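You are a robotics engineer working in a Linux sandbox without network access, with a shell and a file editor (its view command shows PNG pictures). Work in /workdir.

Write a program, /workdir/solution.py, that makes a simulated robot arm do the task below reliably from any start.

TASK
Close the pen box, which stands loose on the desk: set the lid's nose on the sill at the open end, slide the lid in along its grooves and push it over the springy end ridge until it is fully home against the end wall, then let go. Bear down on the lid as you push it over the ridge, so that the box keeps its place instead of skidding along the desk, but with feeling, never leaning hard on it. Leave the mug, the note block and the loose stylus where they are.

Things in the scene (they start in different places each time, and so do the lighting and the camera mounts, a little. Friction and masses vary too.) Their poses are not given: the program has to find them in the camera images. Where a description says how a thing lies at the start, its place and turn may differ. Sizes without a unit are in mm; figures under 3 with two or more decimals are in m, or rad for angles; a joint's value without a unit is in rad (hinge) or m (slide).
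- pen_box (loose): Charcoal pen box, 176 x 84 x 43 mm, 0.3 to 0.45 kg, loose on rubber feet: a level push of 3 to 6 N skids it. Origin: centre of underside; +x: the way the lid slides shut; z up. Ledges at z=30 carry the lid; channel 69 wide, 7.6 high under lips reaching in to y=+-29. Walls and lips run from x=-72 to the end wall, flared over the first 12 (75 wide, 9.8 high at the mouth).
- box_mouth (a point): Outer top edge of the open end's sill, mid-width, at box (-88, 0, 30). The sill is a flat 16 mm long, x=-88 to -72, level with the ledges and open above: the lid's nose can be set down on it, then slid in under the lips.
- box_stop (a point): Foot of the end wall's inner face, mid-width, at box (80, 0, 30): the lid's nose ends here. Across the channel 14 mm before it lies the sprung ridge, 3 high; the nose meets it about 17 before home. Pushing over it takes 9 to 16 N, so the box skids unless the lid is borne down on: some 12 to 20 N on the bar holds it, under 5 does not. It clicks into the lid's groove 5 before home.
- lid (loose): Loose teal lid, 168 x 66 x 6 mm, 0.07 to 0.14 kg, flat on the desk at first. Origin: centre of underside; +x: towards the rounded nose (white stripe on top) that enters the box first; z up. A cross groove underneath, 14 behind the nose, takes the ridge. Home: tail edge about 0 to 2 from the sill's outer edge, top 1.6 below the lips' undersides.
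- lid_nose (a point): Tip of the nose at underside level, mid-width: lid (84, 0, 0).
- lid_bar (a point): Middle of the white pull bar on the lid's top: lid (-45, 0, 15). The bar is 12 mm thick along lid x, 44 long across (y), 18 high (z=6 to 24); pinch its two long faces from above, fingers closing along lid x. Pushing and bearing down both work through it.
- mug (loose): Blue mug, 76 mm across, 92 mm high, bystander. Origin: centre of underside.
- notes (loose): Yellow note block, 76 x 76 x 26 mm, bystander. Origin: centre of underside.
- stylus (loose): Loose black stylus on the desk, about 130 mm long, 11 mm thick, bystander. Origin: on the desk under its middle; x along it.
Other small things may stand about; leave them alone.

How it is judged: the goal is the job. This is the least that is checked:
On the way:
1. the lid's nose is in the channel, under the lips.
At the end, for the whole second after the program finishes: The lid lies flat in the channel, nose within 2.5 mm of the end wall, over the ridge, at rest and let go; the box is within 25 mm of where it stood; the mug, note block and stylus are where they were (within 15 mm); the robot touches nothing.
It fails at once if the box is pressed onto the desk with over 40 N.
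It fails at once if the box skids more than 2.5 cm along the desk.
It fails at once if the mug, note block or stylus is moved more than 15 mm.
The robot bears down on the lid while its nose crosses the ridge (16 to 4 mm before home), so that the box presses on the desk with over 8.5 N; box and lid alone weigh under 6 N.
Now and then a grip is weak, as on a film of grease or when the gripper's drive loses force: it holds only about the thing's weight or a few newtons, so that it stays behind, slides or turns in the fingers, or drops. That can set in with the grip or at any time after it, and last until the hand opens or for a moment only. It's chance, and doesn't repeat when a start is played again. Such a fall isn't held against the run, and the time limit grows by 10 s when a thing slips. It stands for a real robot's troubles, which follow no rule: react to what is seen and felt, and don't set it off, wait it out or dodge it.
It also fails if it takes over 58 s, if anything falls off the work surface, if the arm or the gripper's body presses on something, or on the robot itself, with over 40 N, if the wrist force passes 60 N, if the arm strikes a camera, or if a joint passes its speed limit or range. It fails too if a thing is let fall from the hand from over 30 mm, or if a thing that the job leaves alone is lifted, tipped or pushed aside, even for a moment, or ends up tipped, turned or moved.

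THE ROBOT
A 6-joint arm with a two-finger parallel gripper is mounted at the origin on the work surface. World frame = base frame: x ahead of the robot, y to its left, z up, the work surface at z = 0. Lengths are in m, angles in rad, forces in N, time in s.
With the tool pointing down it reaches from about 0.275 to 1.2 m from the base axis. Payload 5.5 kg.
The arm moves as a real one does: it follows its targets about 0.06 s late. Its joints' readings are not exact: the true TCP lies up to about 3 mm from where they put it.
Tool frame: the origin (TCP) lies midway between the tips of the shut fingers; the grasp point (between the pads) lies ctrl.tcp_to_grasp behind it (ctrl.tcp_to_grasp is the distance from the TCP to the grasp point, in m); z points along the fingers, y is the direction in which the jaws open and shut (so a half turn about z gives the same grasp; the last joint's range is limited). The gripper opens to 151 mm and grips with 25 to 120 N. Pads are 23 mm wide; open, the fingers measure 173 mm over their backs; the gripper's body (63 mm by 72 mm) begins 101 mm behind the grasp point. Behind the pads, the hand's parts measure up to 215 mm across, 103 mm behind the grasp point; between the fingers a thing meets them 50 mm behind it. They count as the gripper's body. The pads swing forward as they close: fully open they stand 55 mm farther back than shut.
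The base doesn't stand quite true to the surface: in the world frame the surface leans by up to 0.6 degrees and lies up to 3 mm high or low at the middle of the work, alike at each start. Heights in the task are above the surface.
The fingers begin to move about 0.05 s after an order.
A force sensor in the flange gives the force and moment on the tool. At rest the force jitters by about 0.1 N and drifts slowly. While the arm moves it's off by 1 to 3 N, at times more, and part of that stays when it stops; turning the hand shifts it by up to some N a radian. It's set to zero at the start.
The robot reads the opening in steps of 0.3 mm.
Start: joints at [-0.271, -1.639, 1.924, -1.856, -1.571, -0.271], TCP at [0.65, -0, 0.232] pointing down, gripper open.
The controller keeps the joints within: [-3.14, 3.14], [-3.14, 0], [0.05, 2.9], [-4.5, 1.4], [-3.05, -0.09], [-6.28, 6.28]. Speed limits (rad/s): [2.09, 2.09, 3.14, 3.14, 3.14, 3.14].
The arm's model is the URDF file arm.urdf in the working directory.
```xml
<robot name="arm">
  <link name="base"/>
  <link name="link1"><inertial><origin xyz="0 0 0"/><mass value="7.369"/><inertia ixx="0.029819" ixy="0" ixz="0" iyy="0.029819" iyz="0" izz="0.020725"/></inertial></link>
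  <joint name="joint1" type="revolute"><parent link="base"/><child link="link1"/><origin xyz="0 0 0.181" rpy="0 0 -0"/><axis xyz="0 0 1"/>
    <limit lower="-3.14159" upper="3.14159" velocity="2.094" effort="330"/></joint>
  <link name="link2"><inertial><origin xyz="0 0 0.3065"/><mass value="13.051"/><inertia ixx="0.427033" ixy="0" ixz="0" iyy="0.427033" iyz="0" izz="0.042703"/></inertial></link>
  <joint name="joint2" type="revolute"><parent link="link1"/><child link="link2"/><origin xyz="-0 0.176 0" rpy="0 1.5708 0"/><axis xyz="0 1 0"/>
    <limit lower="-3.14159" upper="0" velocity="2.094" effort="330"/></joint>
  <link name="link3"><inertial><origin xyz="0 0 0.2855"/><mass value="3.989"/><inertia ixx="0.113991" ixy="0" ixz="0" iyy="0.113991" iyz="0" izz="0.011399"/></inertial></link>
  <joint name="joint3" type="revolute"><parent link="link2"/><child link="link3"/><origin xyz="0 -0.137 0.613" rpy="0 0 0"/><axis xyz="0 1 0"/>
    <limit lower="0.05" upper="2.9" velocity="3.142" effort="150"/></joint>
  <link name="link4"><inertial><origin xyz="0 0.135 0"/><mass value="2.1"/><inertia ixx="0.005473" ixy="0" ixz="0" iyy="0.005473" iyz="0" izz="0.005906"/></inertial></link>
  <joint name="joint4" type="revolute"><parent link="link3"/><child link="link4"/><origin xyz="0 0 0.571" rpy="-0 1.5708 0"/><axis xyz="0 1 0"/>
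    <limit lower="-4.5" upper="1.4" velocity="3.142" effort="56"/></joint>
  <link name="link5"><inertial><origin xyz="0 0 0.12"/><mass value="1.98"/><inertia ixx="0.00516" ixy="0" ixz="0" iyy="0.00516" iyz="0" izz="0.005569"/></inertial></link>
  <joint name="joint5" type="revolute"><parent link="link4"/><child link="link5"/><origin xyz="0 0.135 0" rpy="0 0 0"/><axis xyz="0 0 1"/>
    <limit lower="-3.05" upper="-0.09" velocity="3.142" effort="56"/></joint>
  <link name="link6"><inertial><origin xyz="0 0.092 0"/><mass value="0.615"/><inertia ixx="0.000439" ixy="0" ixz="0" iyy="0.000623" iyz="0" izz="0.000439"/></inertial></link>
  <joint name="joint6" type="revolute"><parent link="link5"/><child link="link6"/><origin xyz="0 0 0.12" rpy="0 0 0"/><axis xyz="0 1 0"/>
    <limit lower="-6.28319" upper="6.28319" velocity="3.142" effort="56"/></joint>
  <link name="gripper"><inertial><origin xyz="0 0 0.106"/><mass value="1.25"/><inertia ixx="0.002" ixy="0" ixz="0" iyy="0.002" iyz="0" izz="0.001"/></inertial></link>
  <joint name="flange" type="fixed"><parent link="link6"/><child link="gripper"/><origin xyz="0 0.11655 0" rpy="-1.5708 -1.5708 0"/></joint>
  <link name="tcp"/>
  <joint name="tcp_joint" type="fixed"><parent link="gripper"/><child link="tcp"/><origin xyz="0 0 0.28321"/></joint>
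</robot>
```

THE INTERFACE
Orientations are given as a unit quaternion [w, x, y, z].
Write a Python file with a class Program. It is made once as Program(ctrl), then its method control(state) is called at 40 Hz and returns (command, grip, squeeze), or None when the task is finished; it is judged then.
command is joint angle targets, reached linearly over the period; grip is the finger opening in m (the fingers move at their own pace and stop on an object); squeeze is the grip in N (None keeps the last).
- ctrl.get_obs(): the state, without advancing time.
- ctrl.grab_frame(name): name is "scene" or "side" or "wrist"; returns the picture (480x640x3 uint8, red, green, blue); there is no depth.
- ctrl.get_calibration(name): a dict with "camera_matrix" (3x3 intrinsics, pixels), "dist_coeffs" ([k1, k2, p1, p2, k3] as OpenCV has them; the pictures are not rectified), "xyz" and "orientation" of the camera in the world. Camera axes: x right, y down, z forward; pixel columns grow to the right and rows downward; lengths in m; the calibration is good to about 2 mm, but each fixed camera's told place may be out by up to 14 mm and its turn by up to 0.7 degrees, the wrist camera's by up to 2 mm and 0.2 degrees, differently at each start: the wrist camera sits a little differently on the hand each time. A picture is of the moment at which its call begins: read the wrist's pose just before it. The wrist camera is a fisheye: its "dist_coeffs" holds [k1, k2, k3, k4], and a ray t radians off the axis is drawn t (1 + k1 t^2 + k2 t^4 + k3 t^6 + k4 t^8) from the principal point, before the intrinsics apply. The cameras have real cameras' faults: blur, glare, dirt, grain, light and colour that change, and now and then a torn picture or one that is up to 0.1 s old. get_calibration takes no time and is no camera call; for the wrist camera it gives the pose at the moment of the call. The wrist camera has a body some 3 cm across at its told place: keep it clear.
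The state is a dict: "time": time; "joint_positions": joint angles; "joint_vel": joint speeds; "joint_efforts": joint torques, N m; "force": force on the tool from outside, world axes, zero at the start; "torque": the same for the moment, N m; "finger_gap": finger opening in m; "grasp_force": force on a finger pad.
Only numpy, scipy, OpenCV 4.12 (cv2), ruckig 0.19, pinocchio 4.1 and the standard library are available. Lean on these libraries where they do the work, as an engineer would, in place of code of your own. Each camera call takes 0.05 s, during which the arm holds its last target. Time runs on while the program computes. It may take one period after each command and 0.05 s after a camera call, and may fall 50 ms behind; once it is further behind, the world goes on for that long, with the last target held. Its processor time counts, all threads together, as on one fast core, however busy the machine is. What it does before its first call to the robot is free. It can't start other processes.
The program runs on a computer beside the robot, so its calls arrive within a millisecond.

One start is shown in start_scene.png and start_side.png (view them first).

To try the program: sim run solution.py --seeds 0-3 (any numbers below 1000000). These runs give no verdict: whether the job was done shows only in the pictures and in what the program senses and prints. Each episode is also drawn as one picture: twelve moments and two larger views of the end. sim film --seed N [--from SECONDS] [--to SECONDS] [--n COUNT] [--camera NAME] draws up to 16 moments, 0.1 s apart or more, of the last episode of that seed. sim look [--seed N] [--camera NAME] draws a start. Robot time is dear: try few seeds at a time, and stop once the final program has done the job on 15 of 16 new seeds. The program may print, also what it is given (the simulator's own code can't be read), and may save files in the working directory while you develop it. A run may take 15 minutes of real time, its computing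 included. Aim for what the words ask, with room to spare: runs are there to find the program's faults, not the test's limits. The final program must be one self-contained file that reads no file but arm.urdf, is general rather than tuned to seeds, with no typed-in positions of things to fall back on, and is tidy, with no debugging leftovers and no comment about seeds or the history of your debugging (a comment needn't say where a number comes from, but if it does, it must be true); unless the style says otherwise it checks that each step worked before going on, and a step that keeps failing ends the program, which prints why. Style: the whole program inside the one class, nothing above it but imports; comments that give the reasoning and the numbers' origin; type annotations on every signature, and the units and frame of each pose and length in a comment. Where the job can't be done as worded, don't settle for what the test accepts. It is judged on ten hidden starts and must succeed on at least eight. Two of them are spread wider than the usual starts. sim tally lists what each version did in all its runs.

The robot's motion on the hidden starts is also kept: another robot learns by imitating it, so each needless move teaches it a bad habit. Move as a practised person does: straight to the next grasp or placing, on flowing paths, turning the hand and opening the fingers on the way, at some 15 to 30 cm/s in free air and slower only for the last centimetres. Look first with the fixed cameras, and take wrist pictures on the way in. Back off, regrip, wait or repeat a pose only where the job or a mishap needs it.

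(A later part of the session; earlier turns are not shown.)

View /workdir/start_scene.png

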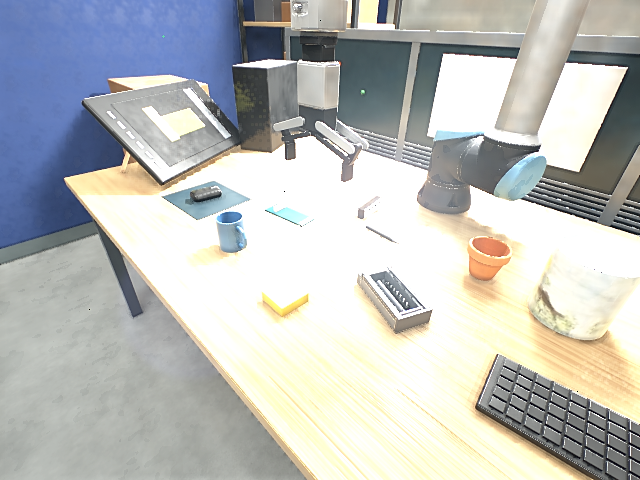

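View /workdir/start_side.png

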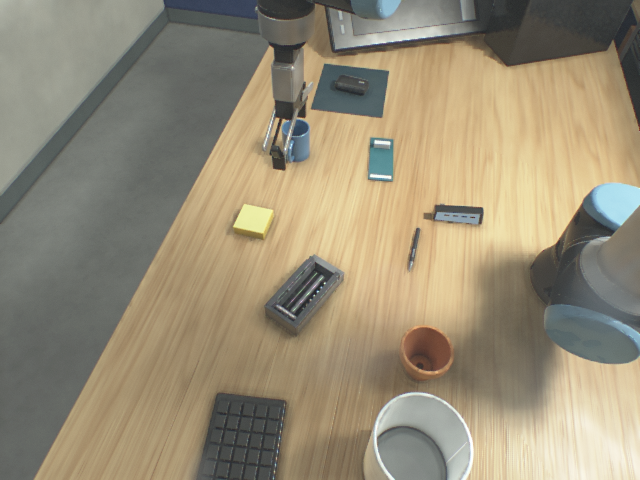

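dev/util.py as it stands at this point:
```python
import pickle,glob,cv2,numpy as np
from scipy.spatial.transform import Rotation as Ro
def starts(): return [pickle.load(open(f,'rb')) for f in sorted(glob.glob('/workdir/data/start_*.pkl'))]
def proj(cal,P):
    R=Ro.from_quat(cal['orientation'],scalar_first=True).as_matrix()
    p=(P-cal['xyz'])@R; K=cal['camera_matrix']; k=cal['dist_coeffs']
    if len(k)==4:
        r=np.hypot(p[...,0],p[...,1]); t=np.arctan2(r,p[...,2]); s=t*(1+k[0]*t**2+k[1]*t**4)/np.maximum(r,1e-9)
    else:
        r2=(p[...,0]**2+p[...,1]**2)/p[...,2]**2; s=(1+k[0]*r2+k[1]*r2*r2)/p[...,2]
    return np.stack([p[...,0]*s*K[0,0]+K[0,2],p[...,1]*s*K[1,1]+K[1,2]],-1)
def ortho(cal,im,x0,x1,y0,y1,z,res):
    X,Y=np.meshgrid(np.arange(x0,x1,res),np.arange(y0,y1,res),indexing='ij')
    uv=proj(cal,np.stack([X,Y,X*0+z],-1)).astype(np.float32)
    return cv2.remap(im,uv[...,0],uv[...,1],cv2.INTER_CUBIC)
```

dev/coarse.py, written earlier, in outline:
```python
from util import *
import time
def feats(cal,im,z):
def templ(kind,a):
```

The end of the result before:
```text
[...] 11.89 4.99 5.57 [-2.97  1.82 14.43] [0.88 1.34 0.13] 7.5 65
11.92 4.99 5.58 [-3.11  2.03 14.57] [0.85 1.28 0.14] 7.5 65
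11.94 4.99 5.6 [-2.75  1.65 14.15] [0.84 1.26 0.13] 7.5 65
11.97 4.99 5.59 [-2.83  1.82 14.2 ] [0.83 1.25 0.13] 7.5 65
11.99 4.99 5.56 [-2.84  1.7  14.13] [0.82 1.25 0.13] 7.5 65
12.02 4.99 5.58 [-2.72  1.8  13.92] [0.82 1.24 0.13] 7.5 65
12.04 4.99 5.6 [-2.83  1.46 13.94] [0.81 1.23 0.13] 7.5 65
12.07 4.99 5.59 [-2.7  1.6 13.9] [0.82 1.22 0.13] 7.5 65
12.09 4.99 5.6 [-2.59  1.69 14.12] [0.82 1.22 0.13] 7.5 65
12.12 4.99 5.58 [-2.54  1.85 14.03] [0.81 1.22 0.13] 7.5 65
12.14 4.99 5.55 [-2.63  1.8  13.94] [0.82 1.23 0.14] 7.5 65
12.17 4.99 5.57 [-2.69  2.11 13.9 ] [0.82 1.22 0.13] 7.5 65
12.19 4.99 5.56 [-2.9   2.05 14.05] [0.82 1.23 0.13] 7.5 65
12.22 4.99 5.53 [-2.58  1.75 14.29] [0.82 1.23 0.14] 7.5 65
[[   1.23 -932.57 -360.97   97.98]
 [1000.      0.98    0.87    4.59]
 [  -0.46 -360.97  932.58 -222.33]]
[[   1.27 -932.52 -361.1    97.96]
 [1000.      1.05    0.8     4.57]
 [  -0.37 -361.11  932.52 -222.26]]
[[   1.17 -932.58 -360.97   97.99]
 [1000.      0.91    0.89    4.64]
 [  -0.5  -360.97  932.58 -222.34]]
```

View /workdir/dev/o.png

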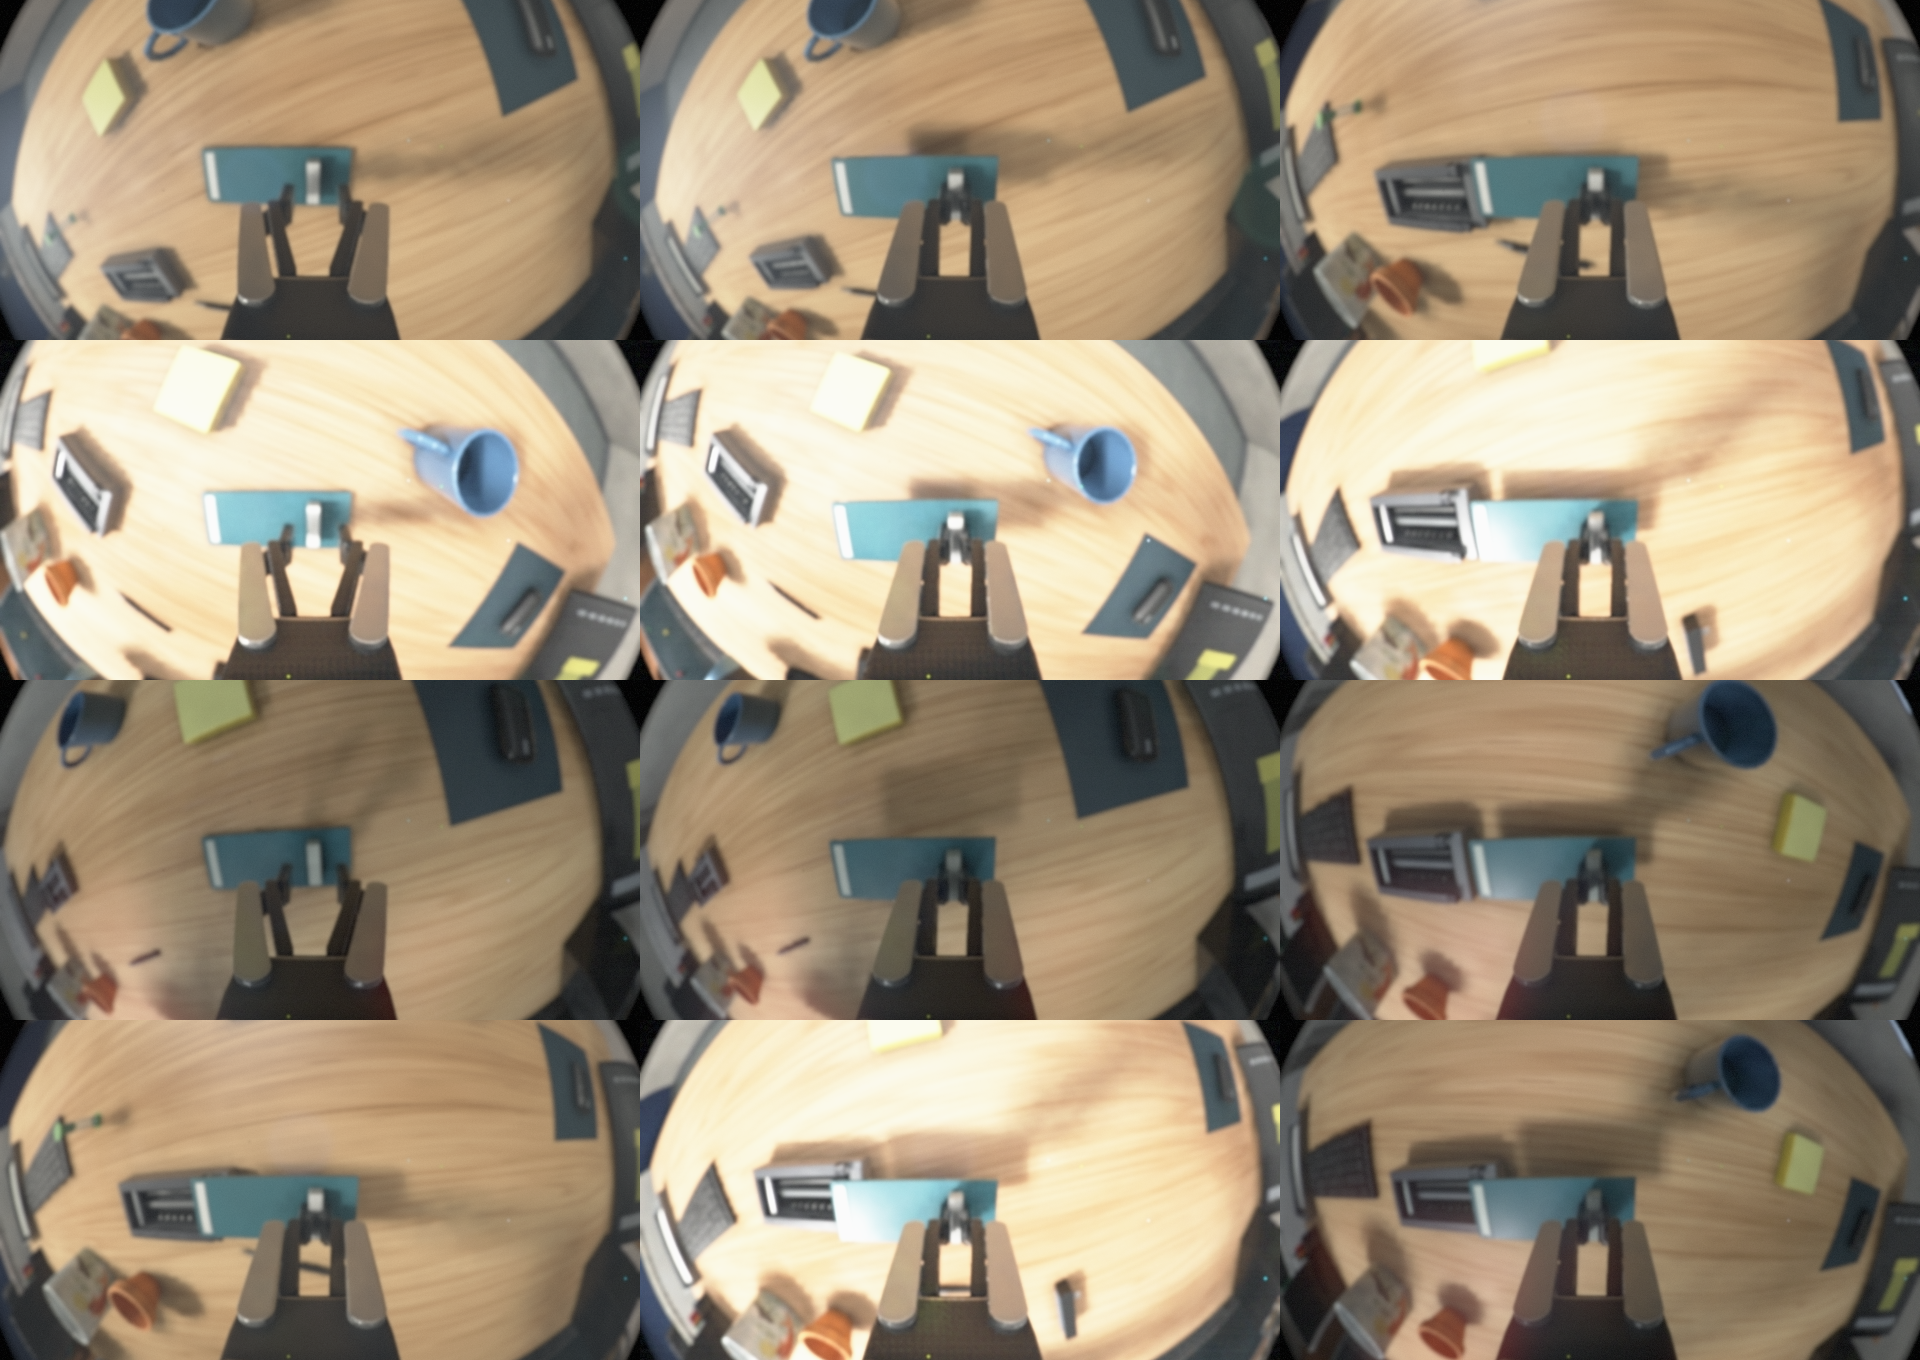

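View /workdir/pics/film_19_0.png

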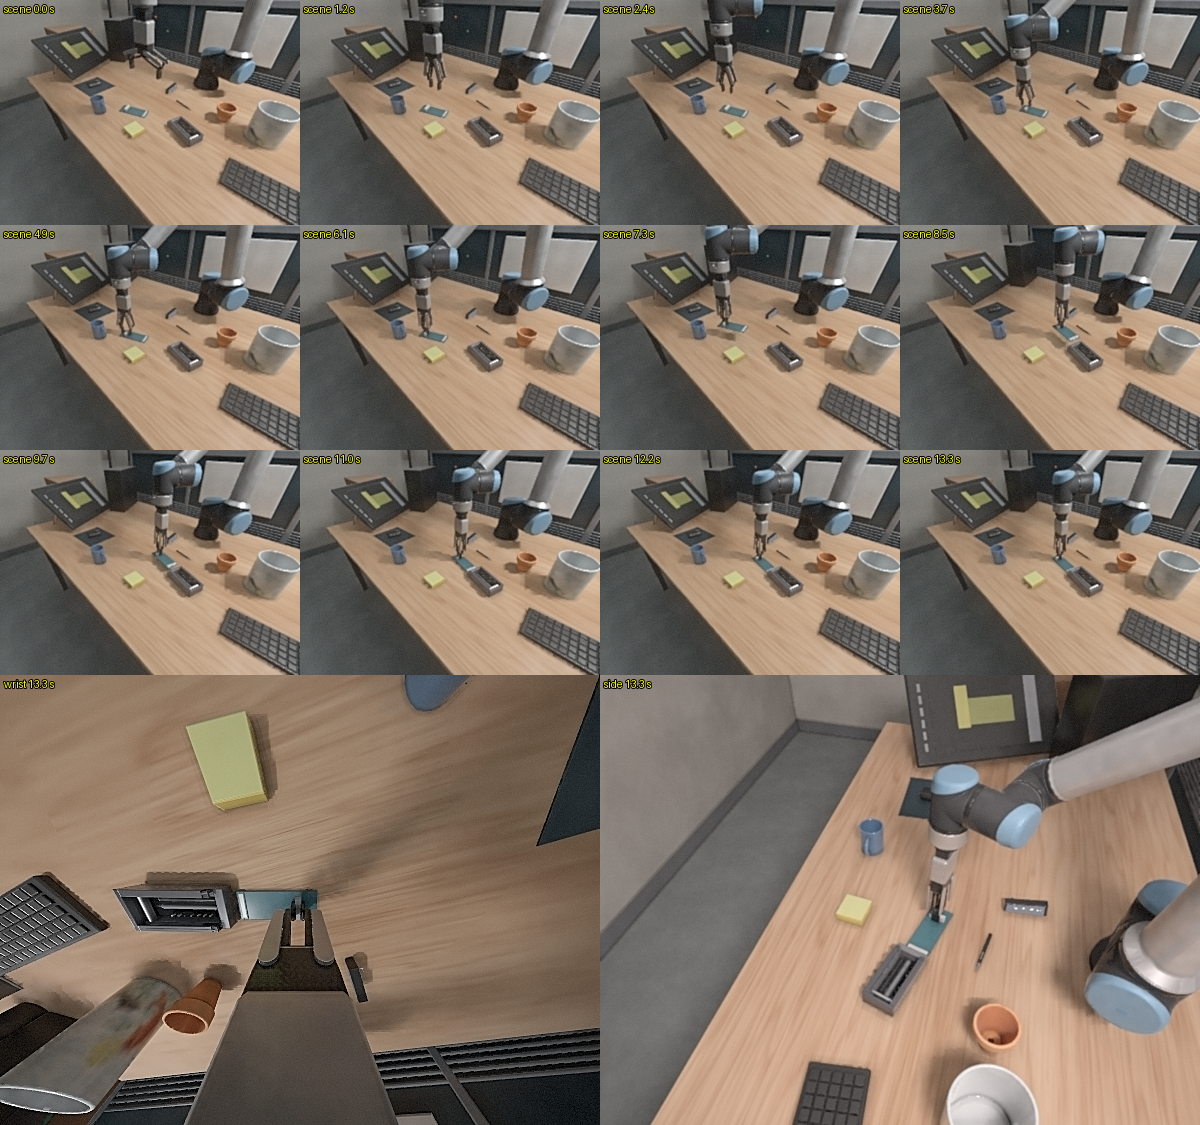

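```bash
cd /workdir/dev; cat > d.py <<'E'
from util import *
E=[pickle.load(open(f,'rb')) for f in sorted(glob.glob('../data/ex_*.pkl'))]
z=lambda a,s:cv2.resize(a,None,fx=s,fy=s,interpolation=cv2.INTER_CUBIC)
f=cv2.imread('../pics/film_19_0.png')[...,::-1]
rows=[z(p[5][1][190:310,70:390],5) for l,p in E]
cv2.imwrite('o.png',np.vstack(rows)[...,::-1])
ims=[]
for i in range(3):
    f=cv2.imread(f'../pics/film_19_{i}.png'); ims.append(z(f[850:950,90:330],7))
cv2.imwrite('o2.png',np.vstack(ims))
E
python3 d.py
```

View /workdir/dev/o.png

View /workdir/dev/o2.png

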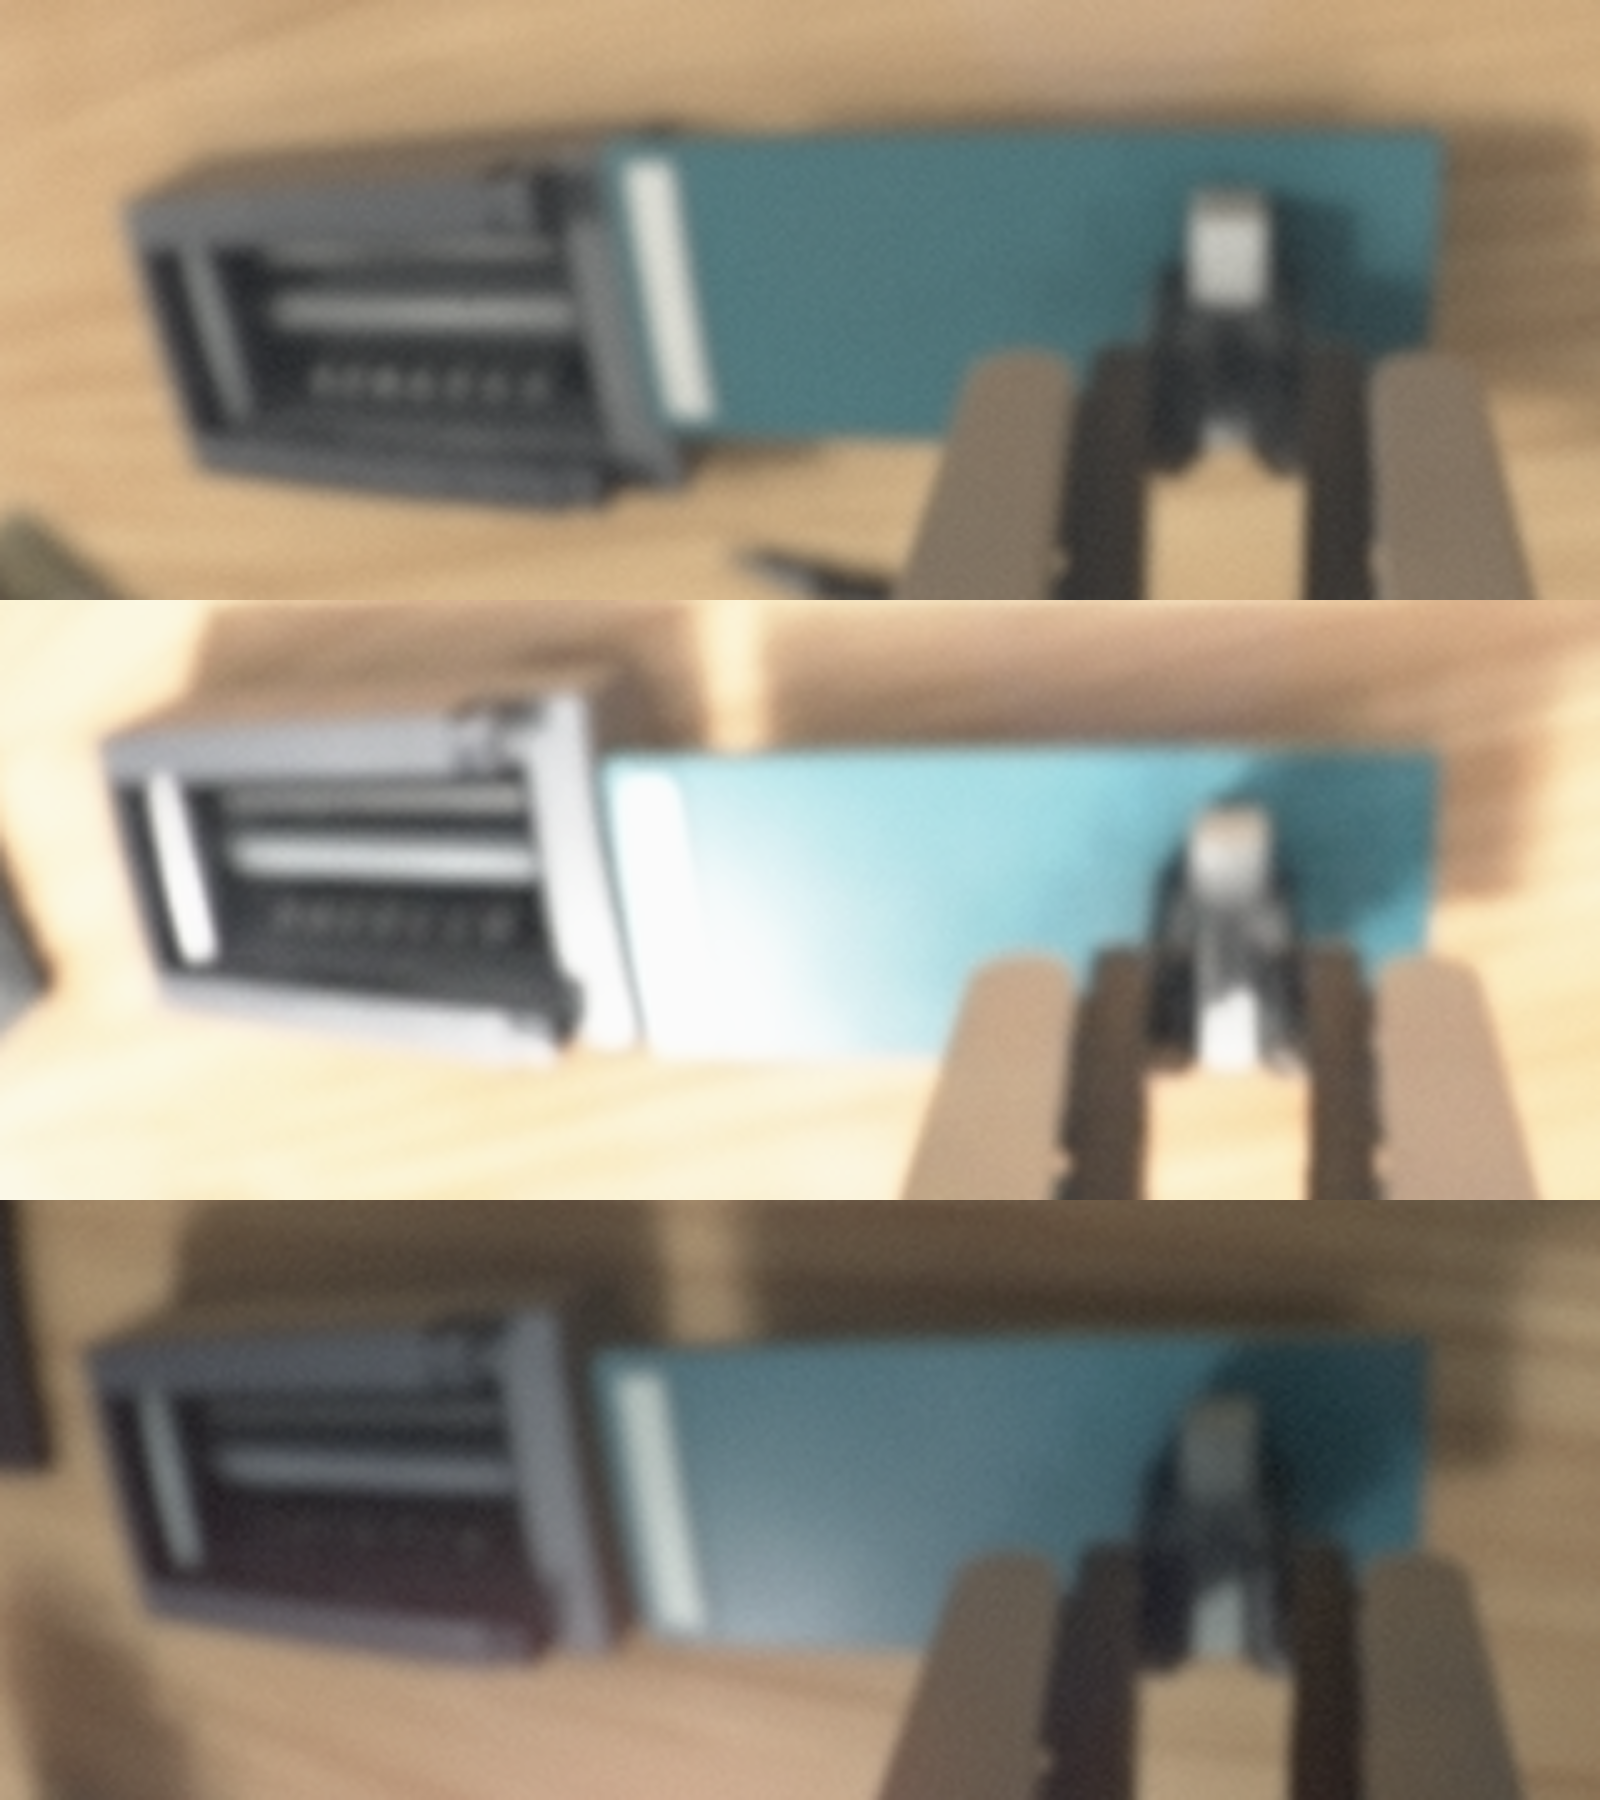

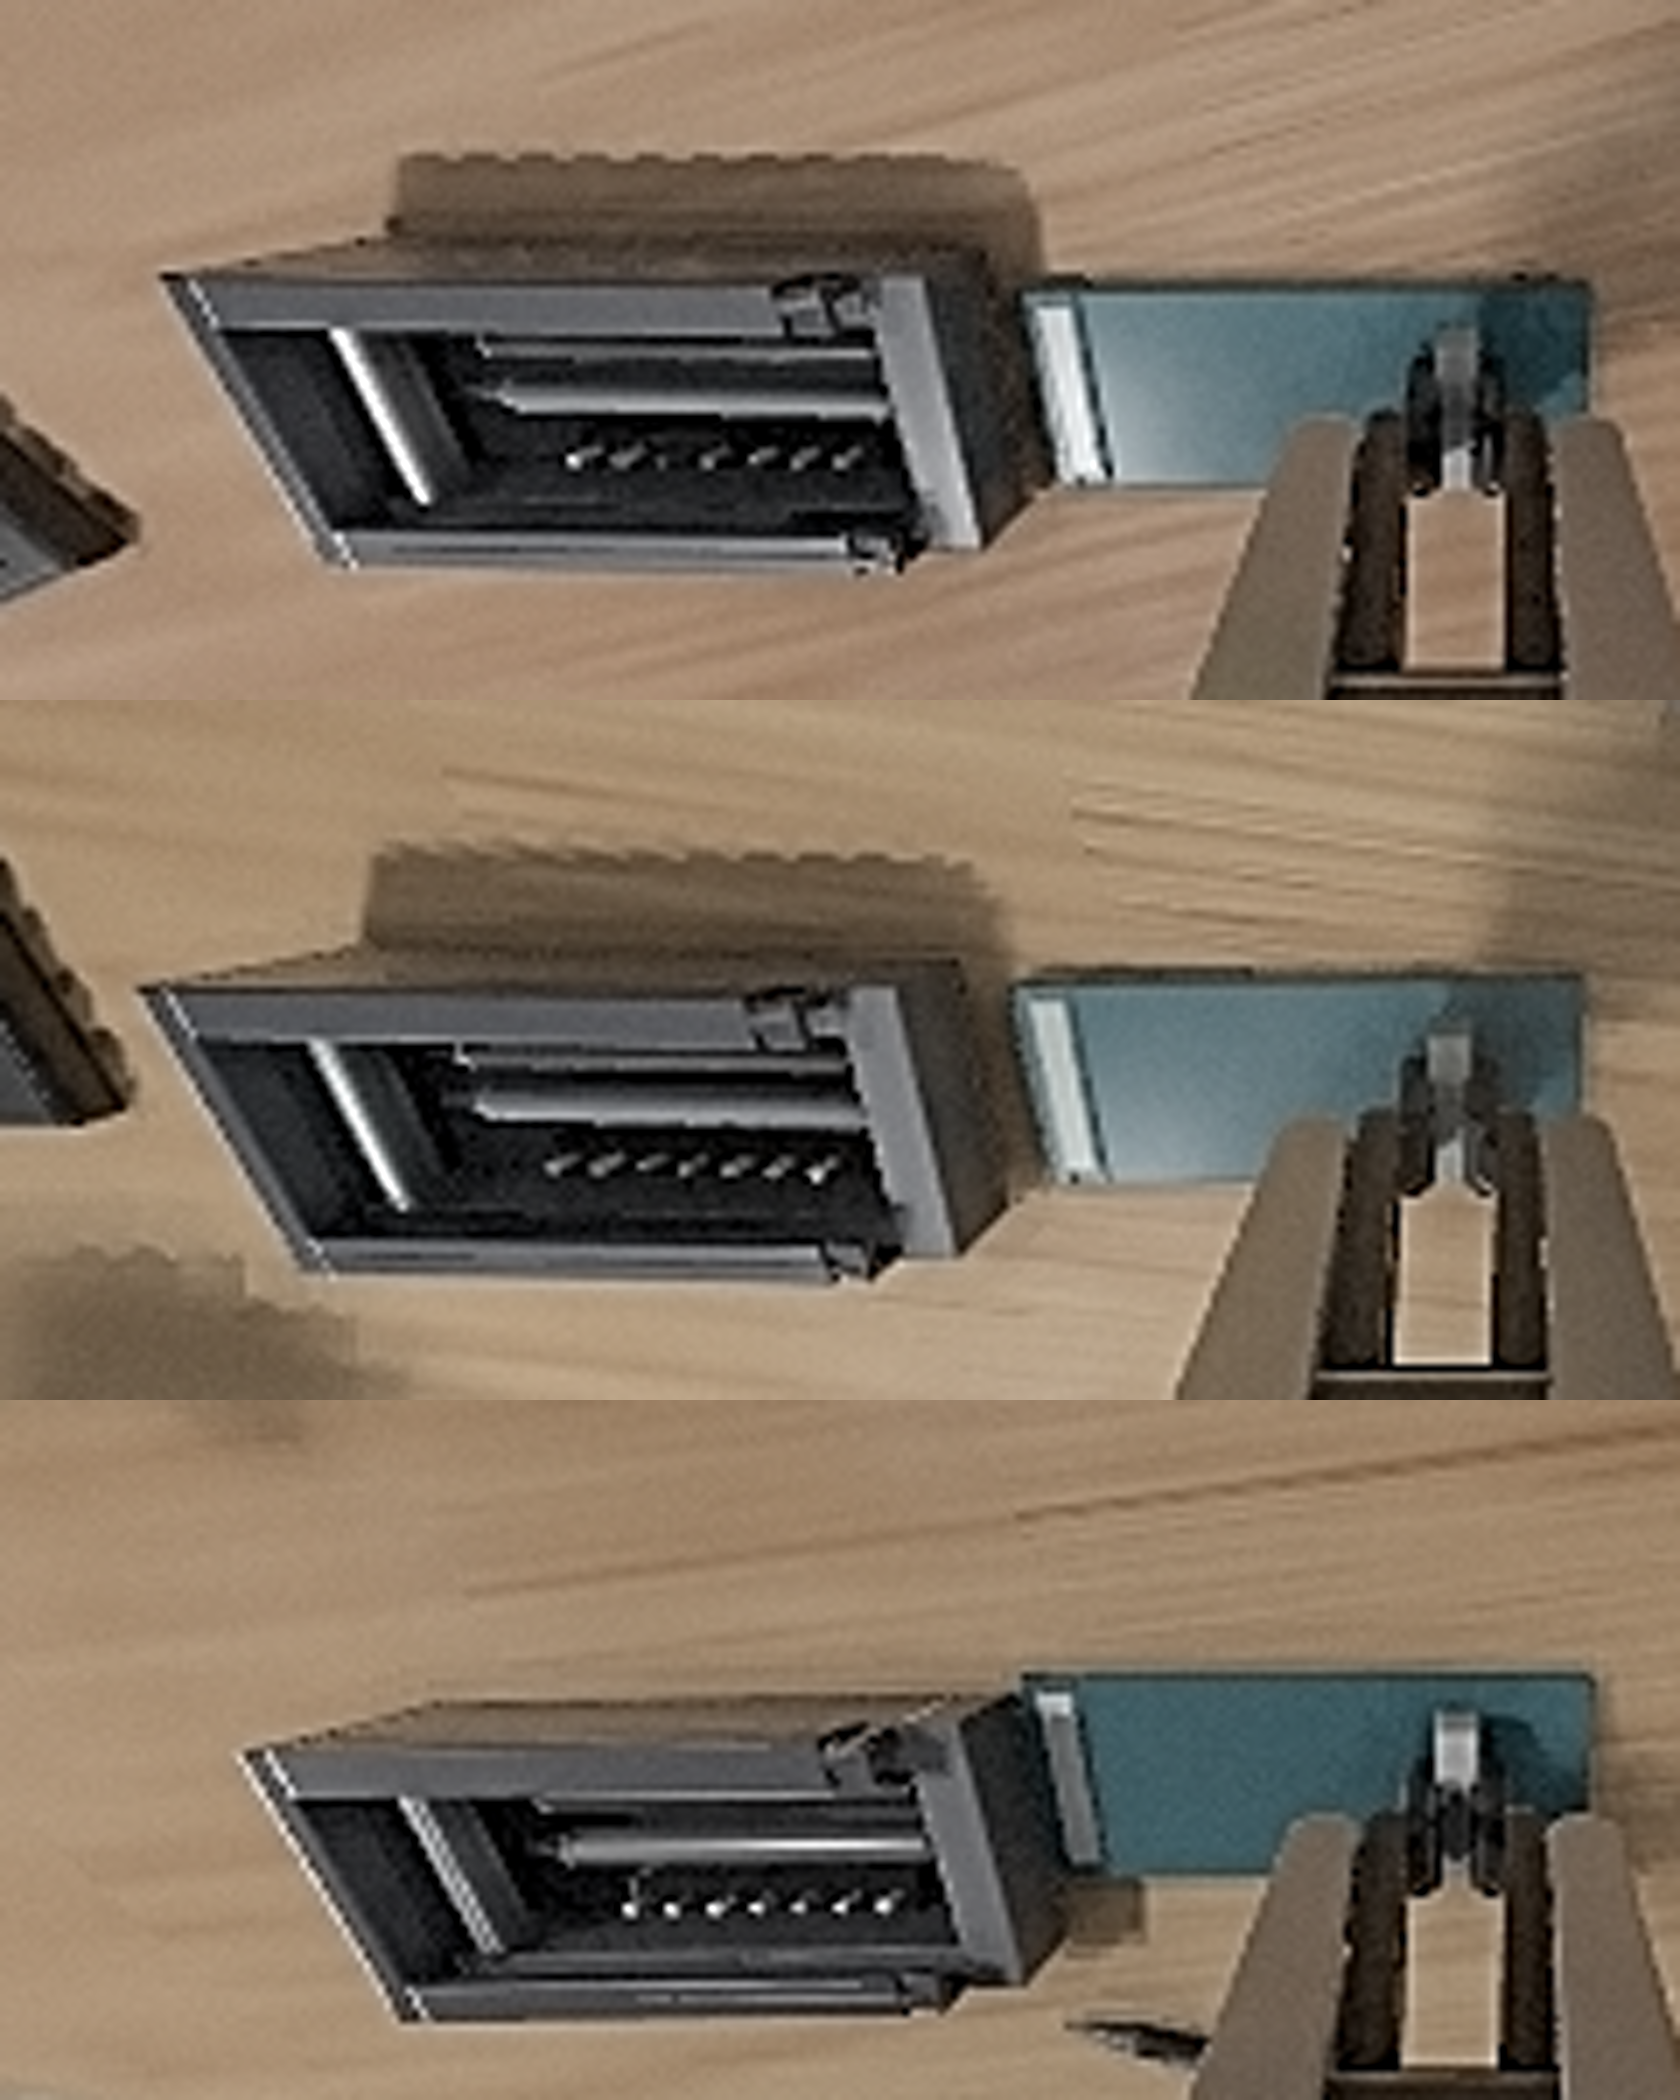

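```bash
cd /workdir/dev; cat > vis.py <<'E'
from types import SimpleNamespace
import cv2, numpy as np, time
from scipy.optimize import least_squares
from scipy.spatial.transform import Rotation
class V:
    LID_EDGES = (
        (-80, -33, 78, -33, 4, 1, 0), (78, 33, -80, 33, 5, 1, 0), (-84, 30, -84, -30, 5, 1, 0), (84, -30, 84, 30, 4, 1, 0),
        (80, -26, 80, 26, 6, -.5, 1), (70, 26, 70, -26, 6, -.5, 1), (72, -28, 78, -28, 6, -.5, 1), (78, 28, 72, 28, 6, -.5, 1),
        (-39, -20, -39, 20, 24, -.5, 1), (-51, 20, -51, -20, 24, -.5, 1))
    BOX_EDGES = (
        (-56, -42, 86, -42, 41, 1, 0), (86, 42, -56, 42, 41, 1, 0), (88, -38, 88, 38, 41, 1, 0),
        (76, -29, -56, -29, 41, 0, 1), (-56, 29, 76, 29, 41, 0, 1),
        (-88, 38, -88, -38, 30, 1, .5), (-72, -24, -72, 24, 30, 0, 1),
        (69, -22, 69, 22, 32, 0, 1), (63, 22, 63, -22, 32, 0, 1))
    def __init__(s):
        s.lid_model=s._model(s.LID_EDGES); s.box_model=s._model(s.BOX_EDGES)
        s.linear=((np.arange(256)/255)**2.2).astype(np.float32)
    @staticmethod
    def _model(edges):
        ends, cue, ids = [], [], []
        for k,(x0,y0,x1,y1,z,c,l) in enumerate(edges):
            n=int(np.ceil(np.hypot(x1-x0,y1-y0)/14))
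            p=np.linspace((x0,y0,z),(x1,y1,z),n+1)/1000
            ends+=list(zip(p[:-1],p[1:])); cue+=[(c,l)]*n; ids+=[k]*n
        return SimpleNamespace(ends=np.array(ends),cue=np.array(cue,np.float32),ids=np.array(ids))
    @staticmethod
    def _matrix(p):
        T=np.eye(4); T[:3,:3]=Rotation.from_euler('xyz',p[3:]).as_matrix(); T[:3,3]=p[:3]; return T
    @classmethod
    def _place(c,p,pts):
        T=c._matrix(p); return pts@T[:3,:3].T+T[:3,3]
    def view(s,cal,im):
        v=SimpleNamespace(K=cal['camera_matrix'],dist=cal['dist_coeffs'],xyz=cal['xyz'],R=Rotation.from_quat(cal['orientation'],scalar_first=True).as_matrix(),rgb=im)
        v.light=cv2.GaussianBlur(cv2.LUT(im,s.linear),(0,0),.7)
        logs=cv2.log(cv2.GaussianBlur(im,(0,0),1.).astype(np.float32)+10)
        v.cues=cv2.transform(logs,np.array([[-1/.04,.5/.04,.5/.04],[.2/.06,.4/.06,.4/.06]]))
        v.hidden=np.zeros(im.shape[:2],np.uint8)
        return v
    @staticmethod
    def _project(v,P):
        p=((P-v.xyz)@v.R).reshape(-1,1,3); p[...,2]=np.maximum(p[...,2],1e-3)
        z=np.zeros(3)
        uv=(cv2.fisheye.projectPoints if len(v.dist)==4 else cv2.projectPoints)(p,z,z,v.K,v.dist)[0]
        return uv.reshape(*P.shape[:-1],2)
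    @staticmethod
    def _sample(im,uv):
        m=uv.reshape(len(uv),-1,2).astype(np.float32)
        return cv2.remap(im,m,None,cv2.INTER_LINEAR,borderMode=cv2.BORDER_REPLICATE).reshape(*uv.shape[:-1],-1)
    def _pieces(s,v,model,pose):
        uv=s._project(v,s._place(pose,model.ends)); d=uv[:,1]-uv[:,0]
        n=np.c_[d[:,1],-d[:,0]]/np.linalg.norm(d,axis=1)[:,None]
        return uv.mean(1),d,n
    def _scan(s,v,model,pose,reach,turn):
        g=np.arange(-reach,reach+1e-6,.0025); shifts=np.stack(np.meshgrid(g,g),-1).reshape(-1,2)
        best=(-1,pose)
        mid=s._pieces(v,model,pose)[0]
        J=np.stack([(s._pieces(v,model,pose+.01*e)[0]-mid)/.01 for e in np.eye(6)[:2]])
        moved=np.tensordot(shifts,J,1).astype(np.float32)
        for a in np.arange(-turn,turn+1e-6,.035):
            p=pose+[0,0,0,0,0,a]; mid,_,n=s._pieces(v,model,p)
            uv=moved+mid.astype(np.float32); n=n.astype(np.float32)
            step=(s._sample(v.cues,uv+n)-s._sample(v.cues,uv-n))*model.cue/2
            sc=np.tanh(step[...,0]+step[...,1]).mean(1); k=sc.argmax()
            if sc[k]>best[0]: best=(sc[k],p+np.r_[shifts[k],0,0,0,0])
        return best
    def _fit(s,v,model,pose,prior,spread):
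        t=np.arange(-6,6.1,.5); along=np.linspace(-.4,.4,5)
        for width in (2.5,1.5,1.5):
            mid,d,n=s._pieces(v,model,pose)
            prof=s._sample(v.light,mid[:,None,None]+t[:,None,None]*n[:,None,None]+along[:,None]*d[:,None,None]).mean(2)
            g=np.linalg.norm(np.gradient(prof,axis=1),axis=2)
            peak=(g[:,1:-1]>=g[:,:-2])&(g[:,1:-1]>g[:,2:])
            k=(peak*np.sqrt(g[:,1:-1])*np.exp(-.5*(t[1:-1]/width)**2)).argmax(1)+1
            i=np.arange(len(k)); a,b,c=g[i,k-1],g[i,k],g[i,k+1]
            off=t[k]+.25*np.clip((c-a)/(2*b-a-c+1e-9),-1,1)
            w=np.minimum(b/(np.linalg.norm(prof[i,k],axis=1)+.003)/.03,1)*(s._sample(v.hidden,mid)[:,0]==0)
            seen=mid+off[:,None]*n; cen=model.ends.mean(1)
            cur=s._project(v,s._place(pose,cen))-mid
            def res(p):
                r=((s._project(v,s._place(p,cen))-cur-seen)*n).sum(1)/.7
                return np.r_[w*r/(1+r*r)**.35,(p-prior)/spread]
            pose=least_squares(res,pose,x_scale=spread,max_nfev=4).x
        r=((s._project(v,s._place(pose,cen))-cur-seen)*n).sum(1)
        s.dbg=(r,w,seen)
        return pose,(w*(abs(r)<1)).mean()
E
cat > t1.py <<'E'
from util import *; from vis import *; import coarse
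np.set_printoptions(precision=1,suppress=True,linewidth=200)
cv2.setNumThreads(1)
S=V(); U=np.array([1e3]*3+[57.3]*3)
out=[]
for i,d in enumerate(starts()):
  for n in ('side','scene'):
    v=S.view(*d[n]); line=f'{i} {n:5}'
    for kind,m in (('lid',S.lid_model),('box',S.box_model)):
        r=[]
        for x,y,a,_ in coarse.search(*d[n],kind):
            for f in (0,np.pi):
                t=time.time(); r.append(S._scan(v,m,np.array([x,y,0,0,0,a+f]),.015,.105)); t=time.time()-t
        r.sort(key=lambda a:-a[0]); t1=time.time(); p,q=S._fit(v,m,r[0][1],r[0][1],np.array([.01,.01,.001,.005,.005,.1])); t1=time.time()-t1
        oth=[a[0] for a in r if np.linalg.norm((a[1]-r[0][1])[:2])>.05]; flip=[a[0] for a in r[1:] if np.linalg.norm((a[1]-r[0][1])[:2])<.05]
        line+=f' | {kind} {(p*U)[[0,1,5]]} s {r[0][0]:.2f} flip {max(flip+[0]):.2f} other {max(oth+[0]):.2f} q {q:.2f}'
    print(line,'%.3f %.3f'%(t,t1))
E
python3 t1.py
```

```text
0 side  | lid [ 511.8 -280.    78.7] s 0.99 flip 0.68 other 0.60 q 0.86 | box [588.5 225.6  96.5] s 0.85 flip 0.63 other 0.51 q 0.99 0.006 0.039
0 scene | lid [ 533.2 -271.2   78.9] s 0.91 flip 0.76 other 0.30 q 0.86 | box [605.3 227.   96.9] s 0.93 flip 0.64 other 0.63 q 0.92 0.006 0.036
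1 side  | lid [ 612.9 -115.4  112. ] s 0.95 flip 0.64 other 0.35 q 0.84 | box [556.5 189.5  74.6] s 0.81 flip 0.55 other 0.44 q 0.97 0.006 0.038
1 scene | lid [ 612.4 -140.2  112.6] s 0.93 flip 0.62 other 0.51 q 0.72 | box [ 723.3 -351.7   63.3] s 0.58 flip 0.55 other 0.51 q 0.66 0.006 0.036
2 side  | lid [ 549.5 -171.9   66.6] s 0.97 flip 0.63 other 0.59 q 0.78 | box [485.7 139.6  83.9] s 0.90 flip 0.72 other 0.50 q 0.92 0.006 0.036
2 scene | lid [ 543.3 -169.7   67.3] s 0.83 flip 0.76 other 0.61 q 0.76 | box [ 704.8 -225.6   65.3] s 0.50 flip 0.50 other 0.50 q 0.47 0.006 0.036
3 side  | lid [ 434.5 -232.7   74.7] s 0.98 flip 0.64 other 0.41 q 0.68 | box [459.8 173.6 108.1] s 0.85 flip 0.64 other 0.51 q 0.96 0.006 0.037
3 scene | lid [ 442.8 -219.4   74.6] s 0.91 flip 0.77 other 0.46 q 0.84 | box [ 475.9 -182.7   74. ] s 0.52 flip 0.33 other 0.48 q 0.77 0.006 0.037
4 side  | lid [ 453.6 -201.    85.3] s 0.93 flip 0.62 other 0.62 q 0.82 | box [498.  240.2  77.6] s 0.79 flip 0.61 other 0.44 q 0.98 0.006 0.038
4 scene | lid [ 449.8 -226.    84. ] s 0.93 flip 0.73 other 0.51 q 0.68 | box [ 668.6 -262.3   63.2] s 0.56 flip 0.39 other 0.53 q 0.64 0.006 0.037
5 side  | lid [ 537.7 -193.3   80.5] s 0.99 flip 0.61 other 0.59 q 0.84 | box [529.1 185.5  82.1] s 0.79 flip 0.61 other 0.48 q 0.89 0.009 0.053
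5 scene | lid [ 526.8 -217.5   80.4] s 0.95 flip 0.76 other 0.44 q 0.72 | box [515.3 178.4  81.8] s 0.87 flip 0.62 other 0.54 q 1.00 0.006 0.037
6 side  | lid [ 531.4 -175.    78.7] s 1.00 flip 0.63 other 0.53 q 0.70 | box [533.1 184.5  84.1] s 0.87 flip 0.65 other 0.59 q 1.00 0.006 0.037
6 scene | lid [ 543.  -183.1   80.1] s 0.90 flip 0.74 other 0.41 q 0.86 | box [536.3 174.9  84.5] s 0.85 flip 0.59 other 0.56 q 0.94 0.006 0.037
7 side  | lid [ 510.4 -138.   112.3] s 1.00 flip 0.62 other 0.51 q 0.84 | box [547.2 228.9  77.1] s 0.90 flip 0.68 other 0.50 q 0.92 0.006 0.037
7 scene | lid [ 498.7 -137.3  112.3] s 0.99 flip 0.62 other 0.52 q 0.72 | box [525.7 230.9  72.8] s 0.84 flip 0.58 other 0.57 q 0.61 0.006 0.038
8 side  | lid [ 546.3 -290.5   88.2] s 1.00 flip 0.70 other 0.43 q 0.88 | box [510.7 226.2  96.4] s 0.93 flip 0.71 other 0.56 q 0.85 0.006 0.037
8 scene | lid [ 566.5 -270.7   87.6] s 0.78 flip 0.59 other 0.44 q 0.86 | box [527.2 239.5  89.2] s 0.64 flip 0.49 other 0.47 q 0.52 0.006 0.041
9 side  | lid [ 580.6 -155.1  120.4] s 0.92 flip 0.61 other 0.56 q 0.66 | box [511.9 166.6 104.2] s 0.86 flip 0.70 other 0.45 q 0.91 0.006 0.037
9 scene | lid [ 579.2 -168.9  120.1] s 0.92 flip 0.65 other 0.41 q 0.80 | box [498.2 148.3  96.1] s 0.64 flip 0.63 other 0.58 q 0.67 0.006 0.038
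10 side  | lid [ 479.2 -160.4   88.8] s 0.99 flip 0.64 other 0.46 q 0.84 | box [478.2 171.6  72.4] s 0.80 flip 0.63 other 0.52 q 0.91 0.006 0.036
10 scene | lid [ 462.1 -164.6   88.5] s 0.95 flip 0.75 other 0.45 q 0.86 | box [ 502.8 -125.2   78.4] s 0.55 flip 0.30 other 0.54 q 0.65 0.006 0.037
11 side  | lid [ 504.1 -247.7  101.6] s 0.95 flip 0.63 other 0.51 q 0.86 | box [585.4 131.5  69.8] s 0.68 flip 0.46 other 0.45 q 0.72 0.006 0.036
11 scene | lid [ 510.6 -255.7  102.4] s 0.93 flip 0.69 other 0.48 q 0.86 | box [589.6 123.6  69. ] s 0.99 flip 0.76 other 0.53 q 1.00 0.006 0.037
12 side  | lid [ 540.1 -230.    80.1] s 0.95 flip 0.69 other 0.58 q 0.88 | box [485.9 263.1  89.8] s 0.92 flip 0.73 other 0.53 q 0.98 0.006 0.038
12 scene | lid [ 537.8 -220.5   78.5] s 0.91 flip 0.74 other 0.48 q 0.88 | box [ 564.6 -180.2   77.6] s 0.59 flip 0.38 other 0.46 q 0.50 0.006 0.038
13 side  | lid [ 424.6 -183.1   81.6] s 0.98 flip 0.64 other 0.57 q 0.86 | box [509.1 180.1  82.9] s 0.90 flip 0.77 other 0.47 q 0.94 0.006 0.038
13 scene | lid [ 429.6 -171.    81.2] s 0.84 flip 0.69 other 0.58 q 0.91 | box [698.5   4.3  41.1] s 0.49 flip 0.41 other 0.46 q 0.45 0.006 0.037
14 side  | lid [ 512.  -262.9   78.6] s 1.00 flip 0.69 other 0.46 q 0.76 | box [578.3 192.3  76. ] s 0.95 flip 0.71 other 0.52 q 0.97 0.006 0.039
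14 scene | lid [ 526.7 -259.3   79.7] s 0.95 flip 0.81 other 0.48 q 0.72 | box [698.  -21.6  56.7] s 0.60 flip 0.52 other 0.57 q 0.36 0.006 0.038
15 side  | lid [ 513.3 -192.1   95.7] s 0.99 flip 0.64 other 0.51 q 0.88 | box [509.1 217.2 117.2] s 0.85 flip 0.66 other 0.47 q 0.88 0.006 0.037
15 scene | lid [ 514.2 -171.8   99.3] s 0.93 flip 0.69 other 0.60 q 0.78 | box [765.9 -14.4  56.8] s 0.62 flip 0.56 other 0.52 q 0.60 0.006 0.039
```

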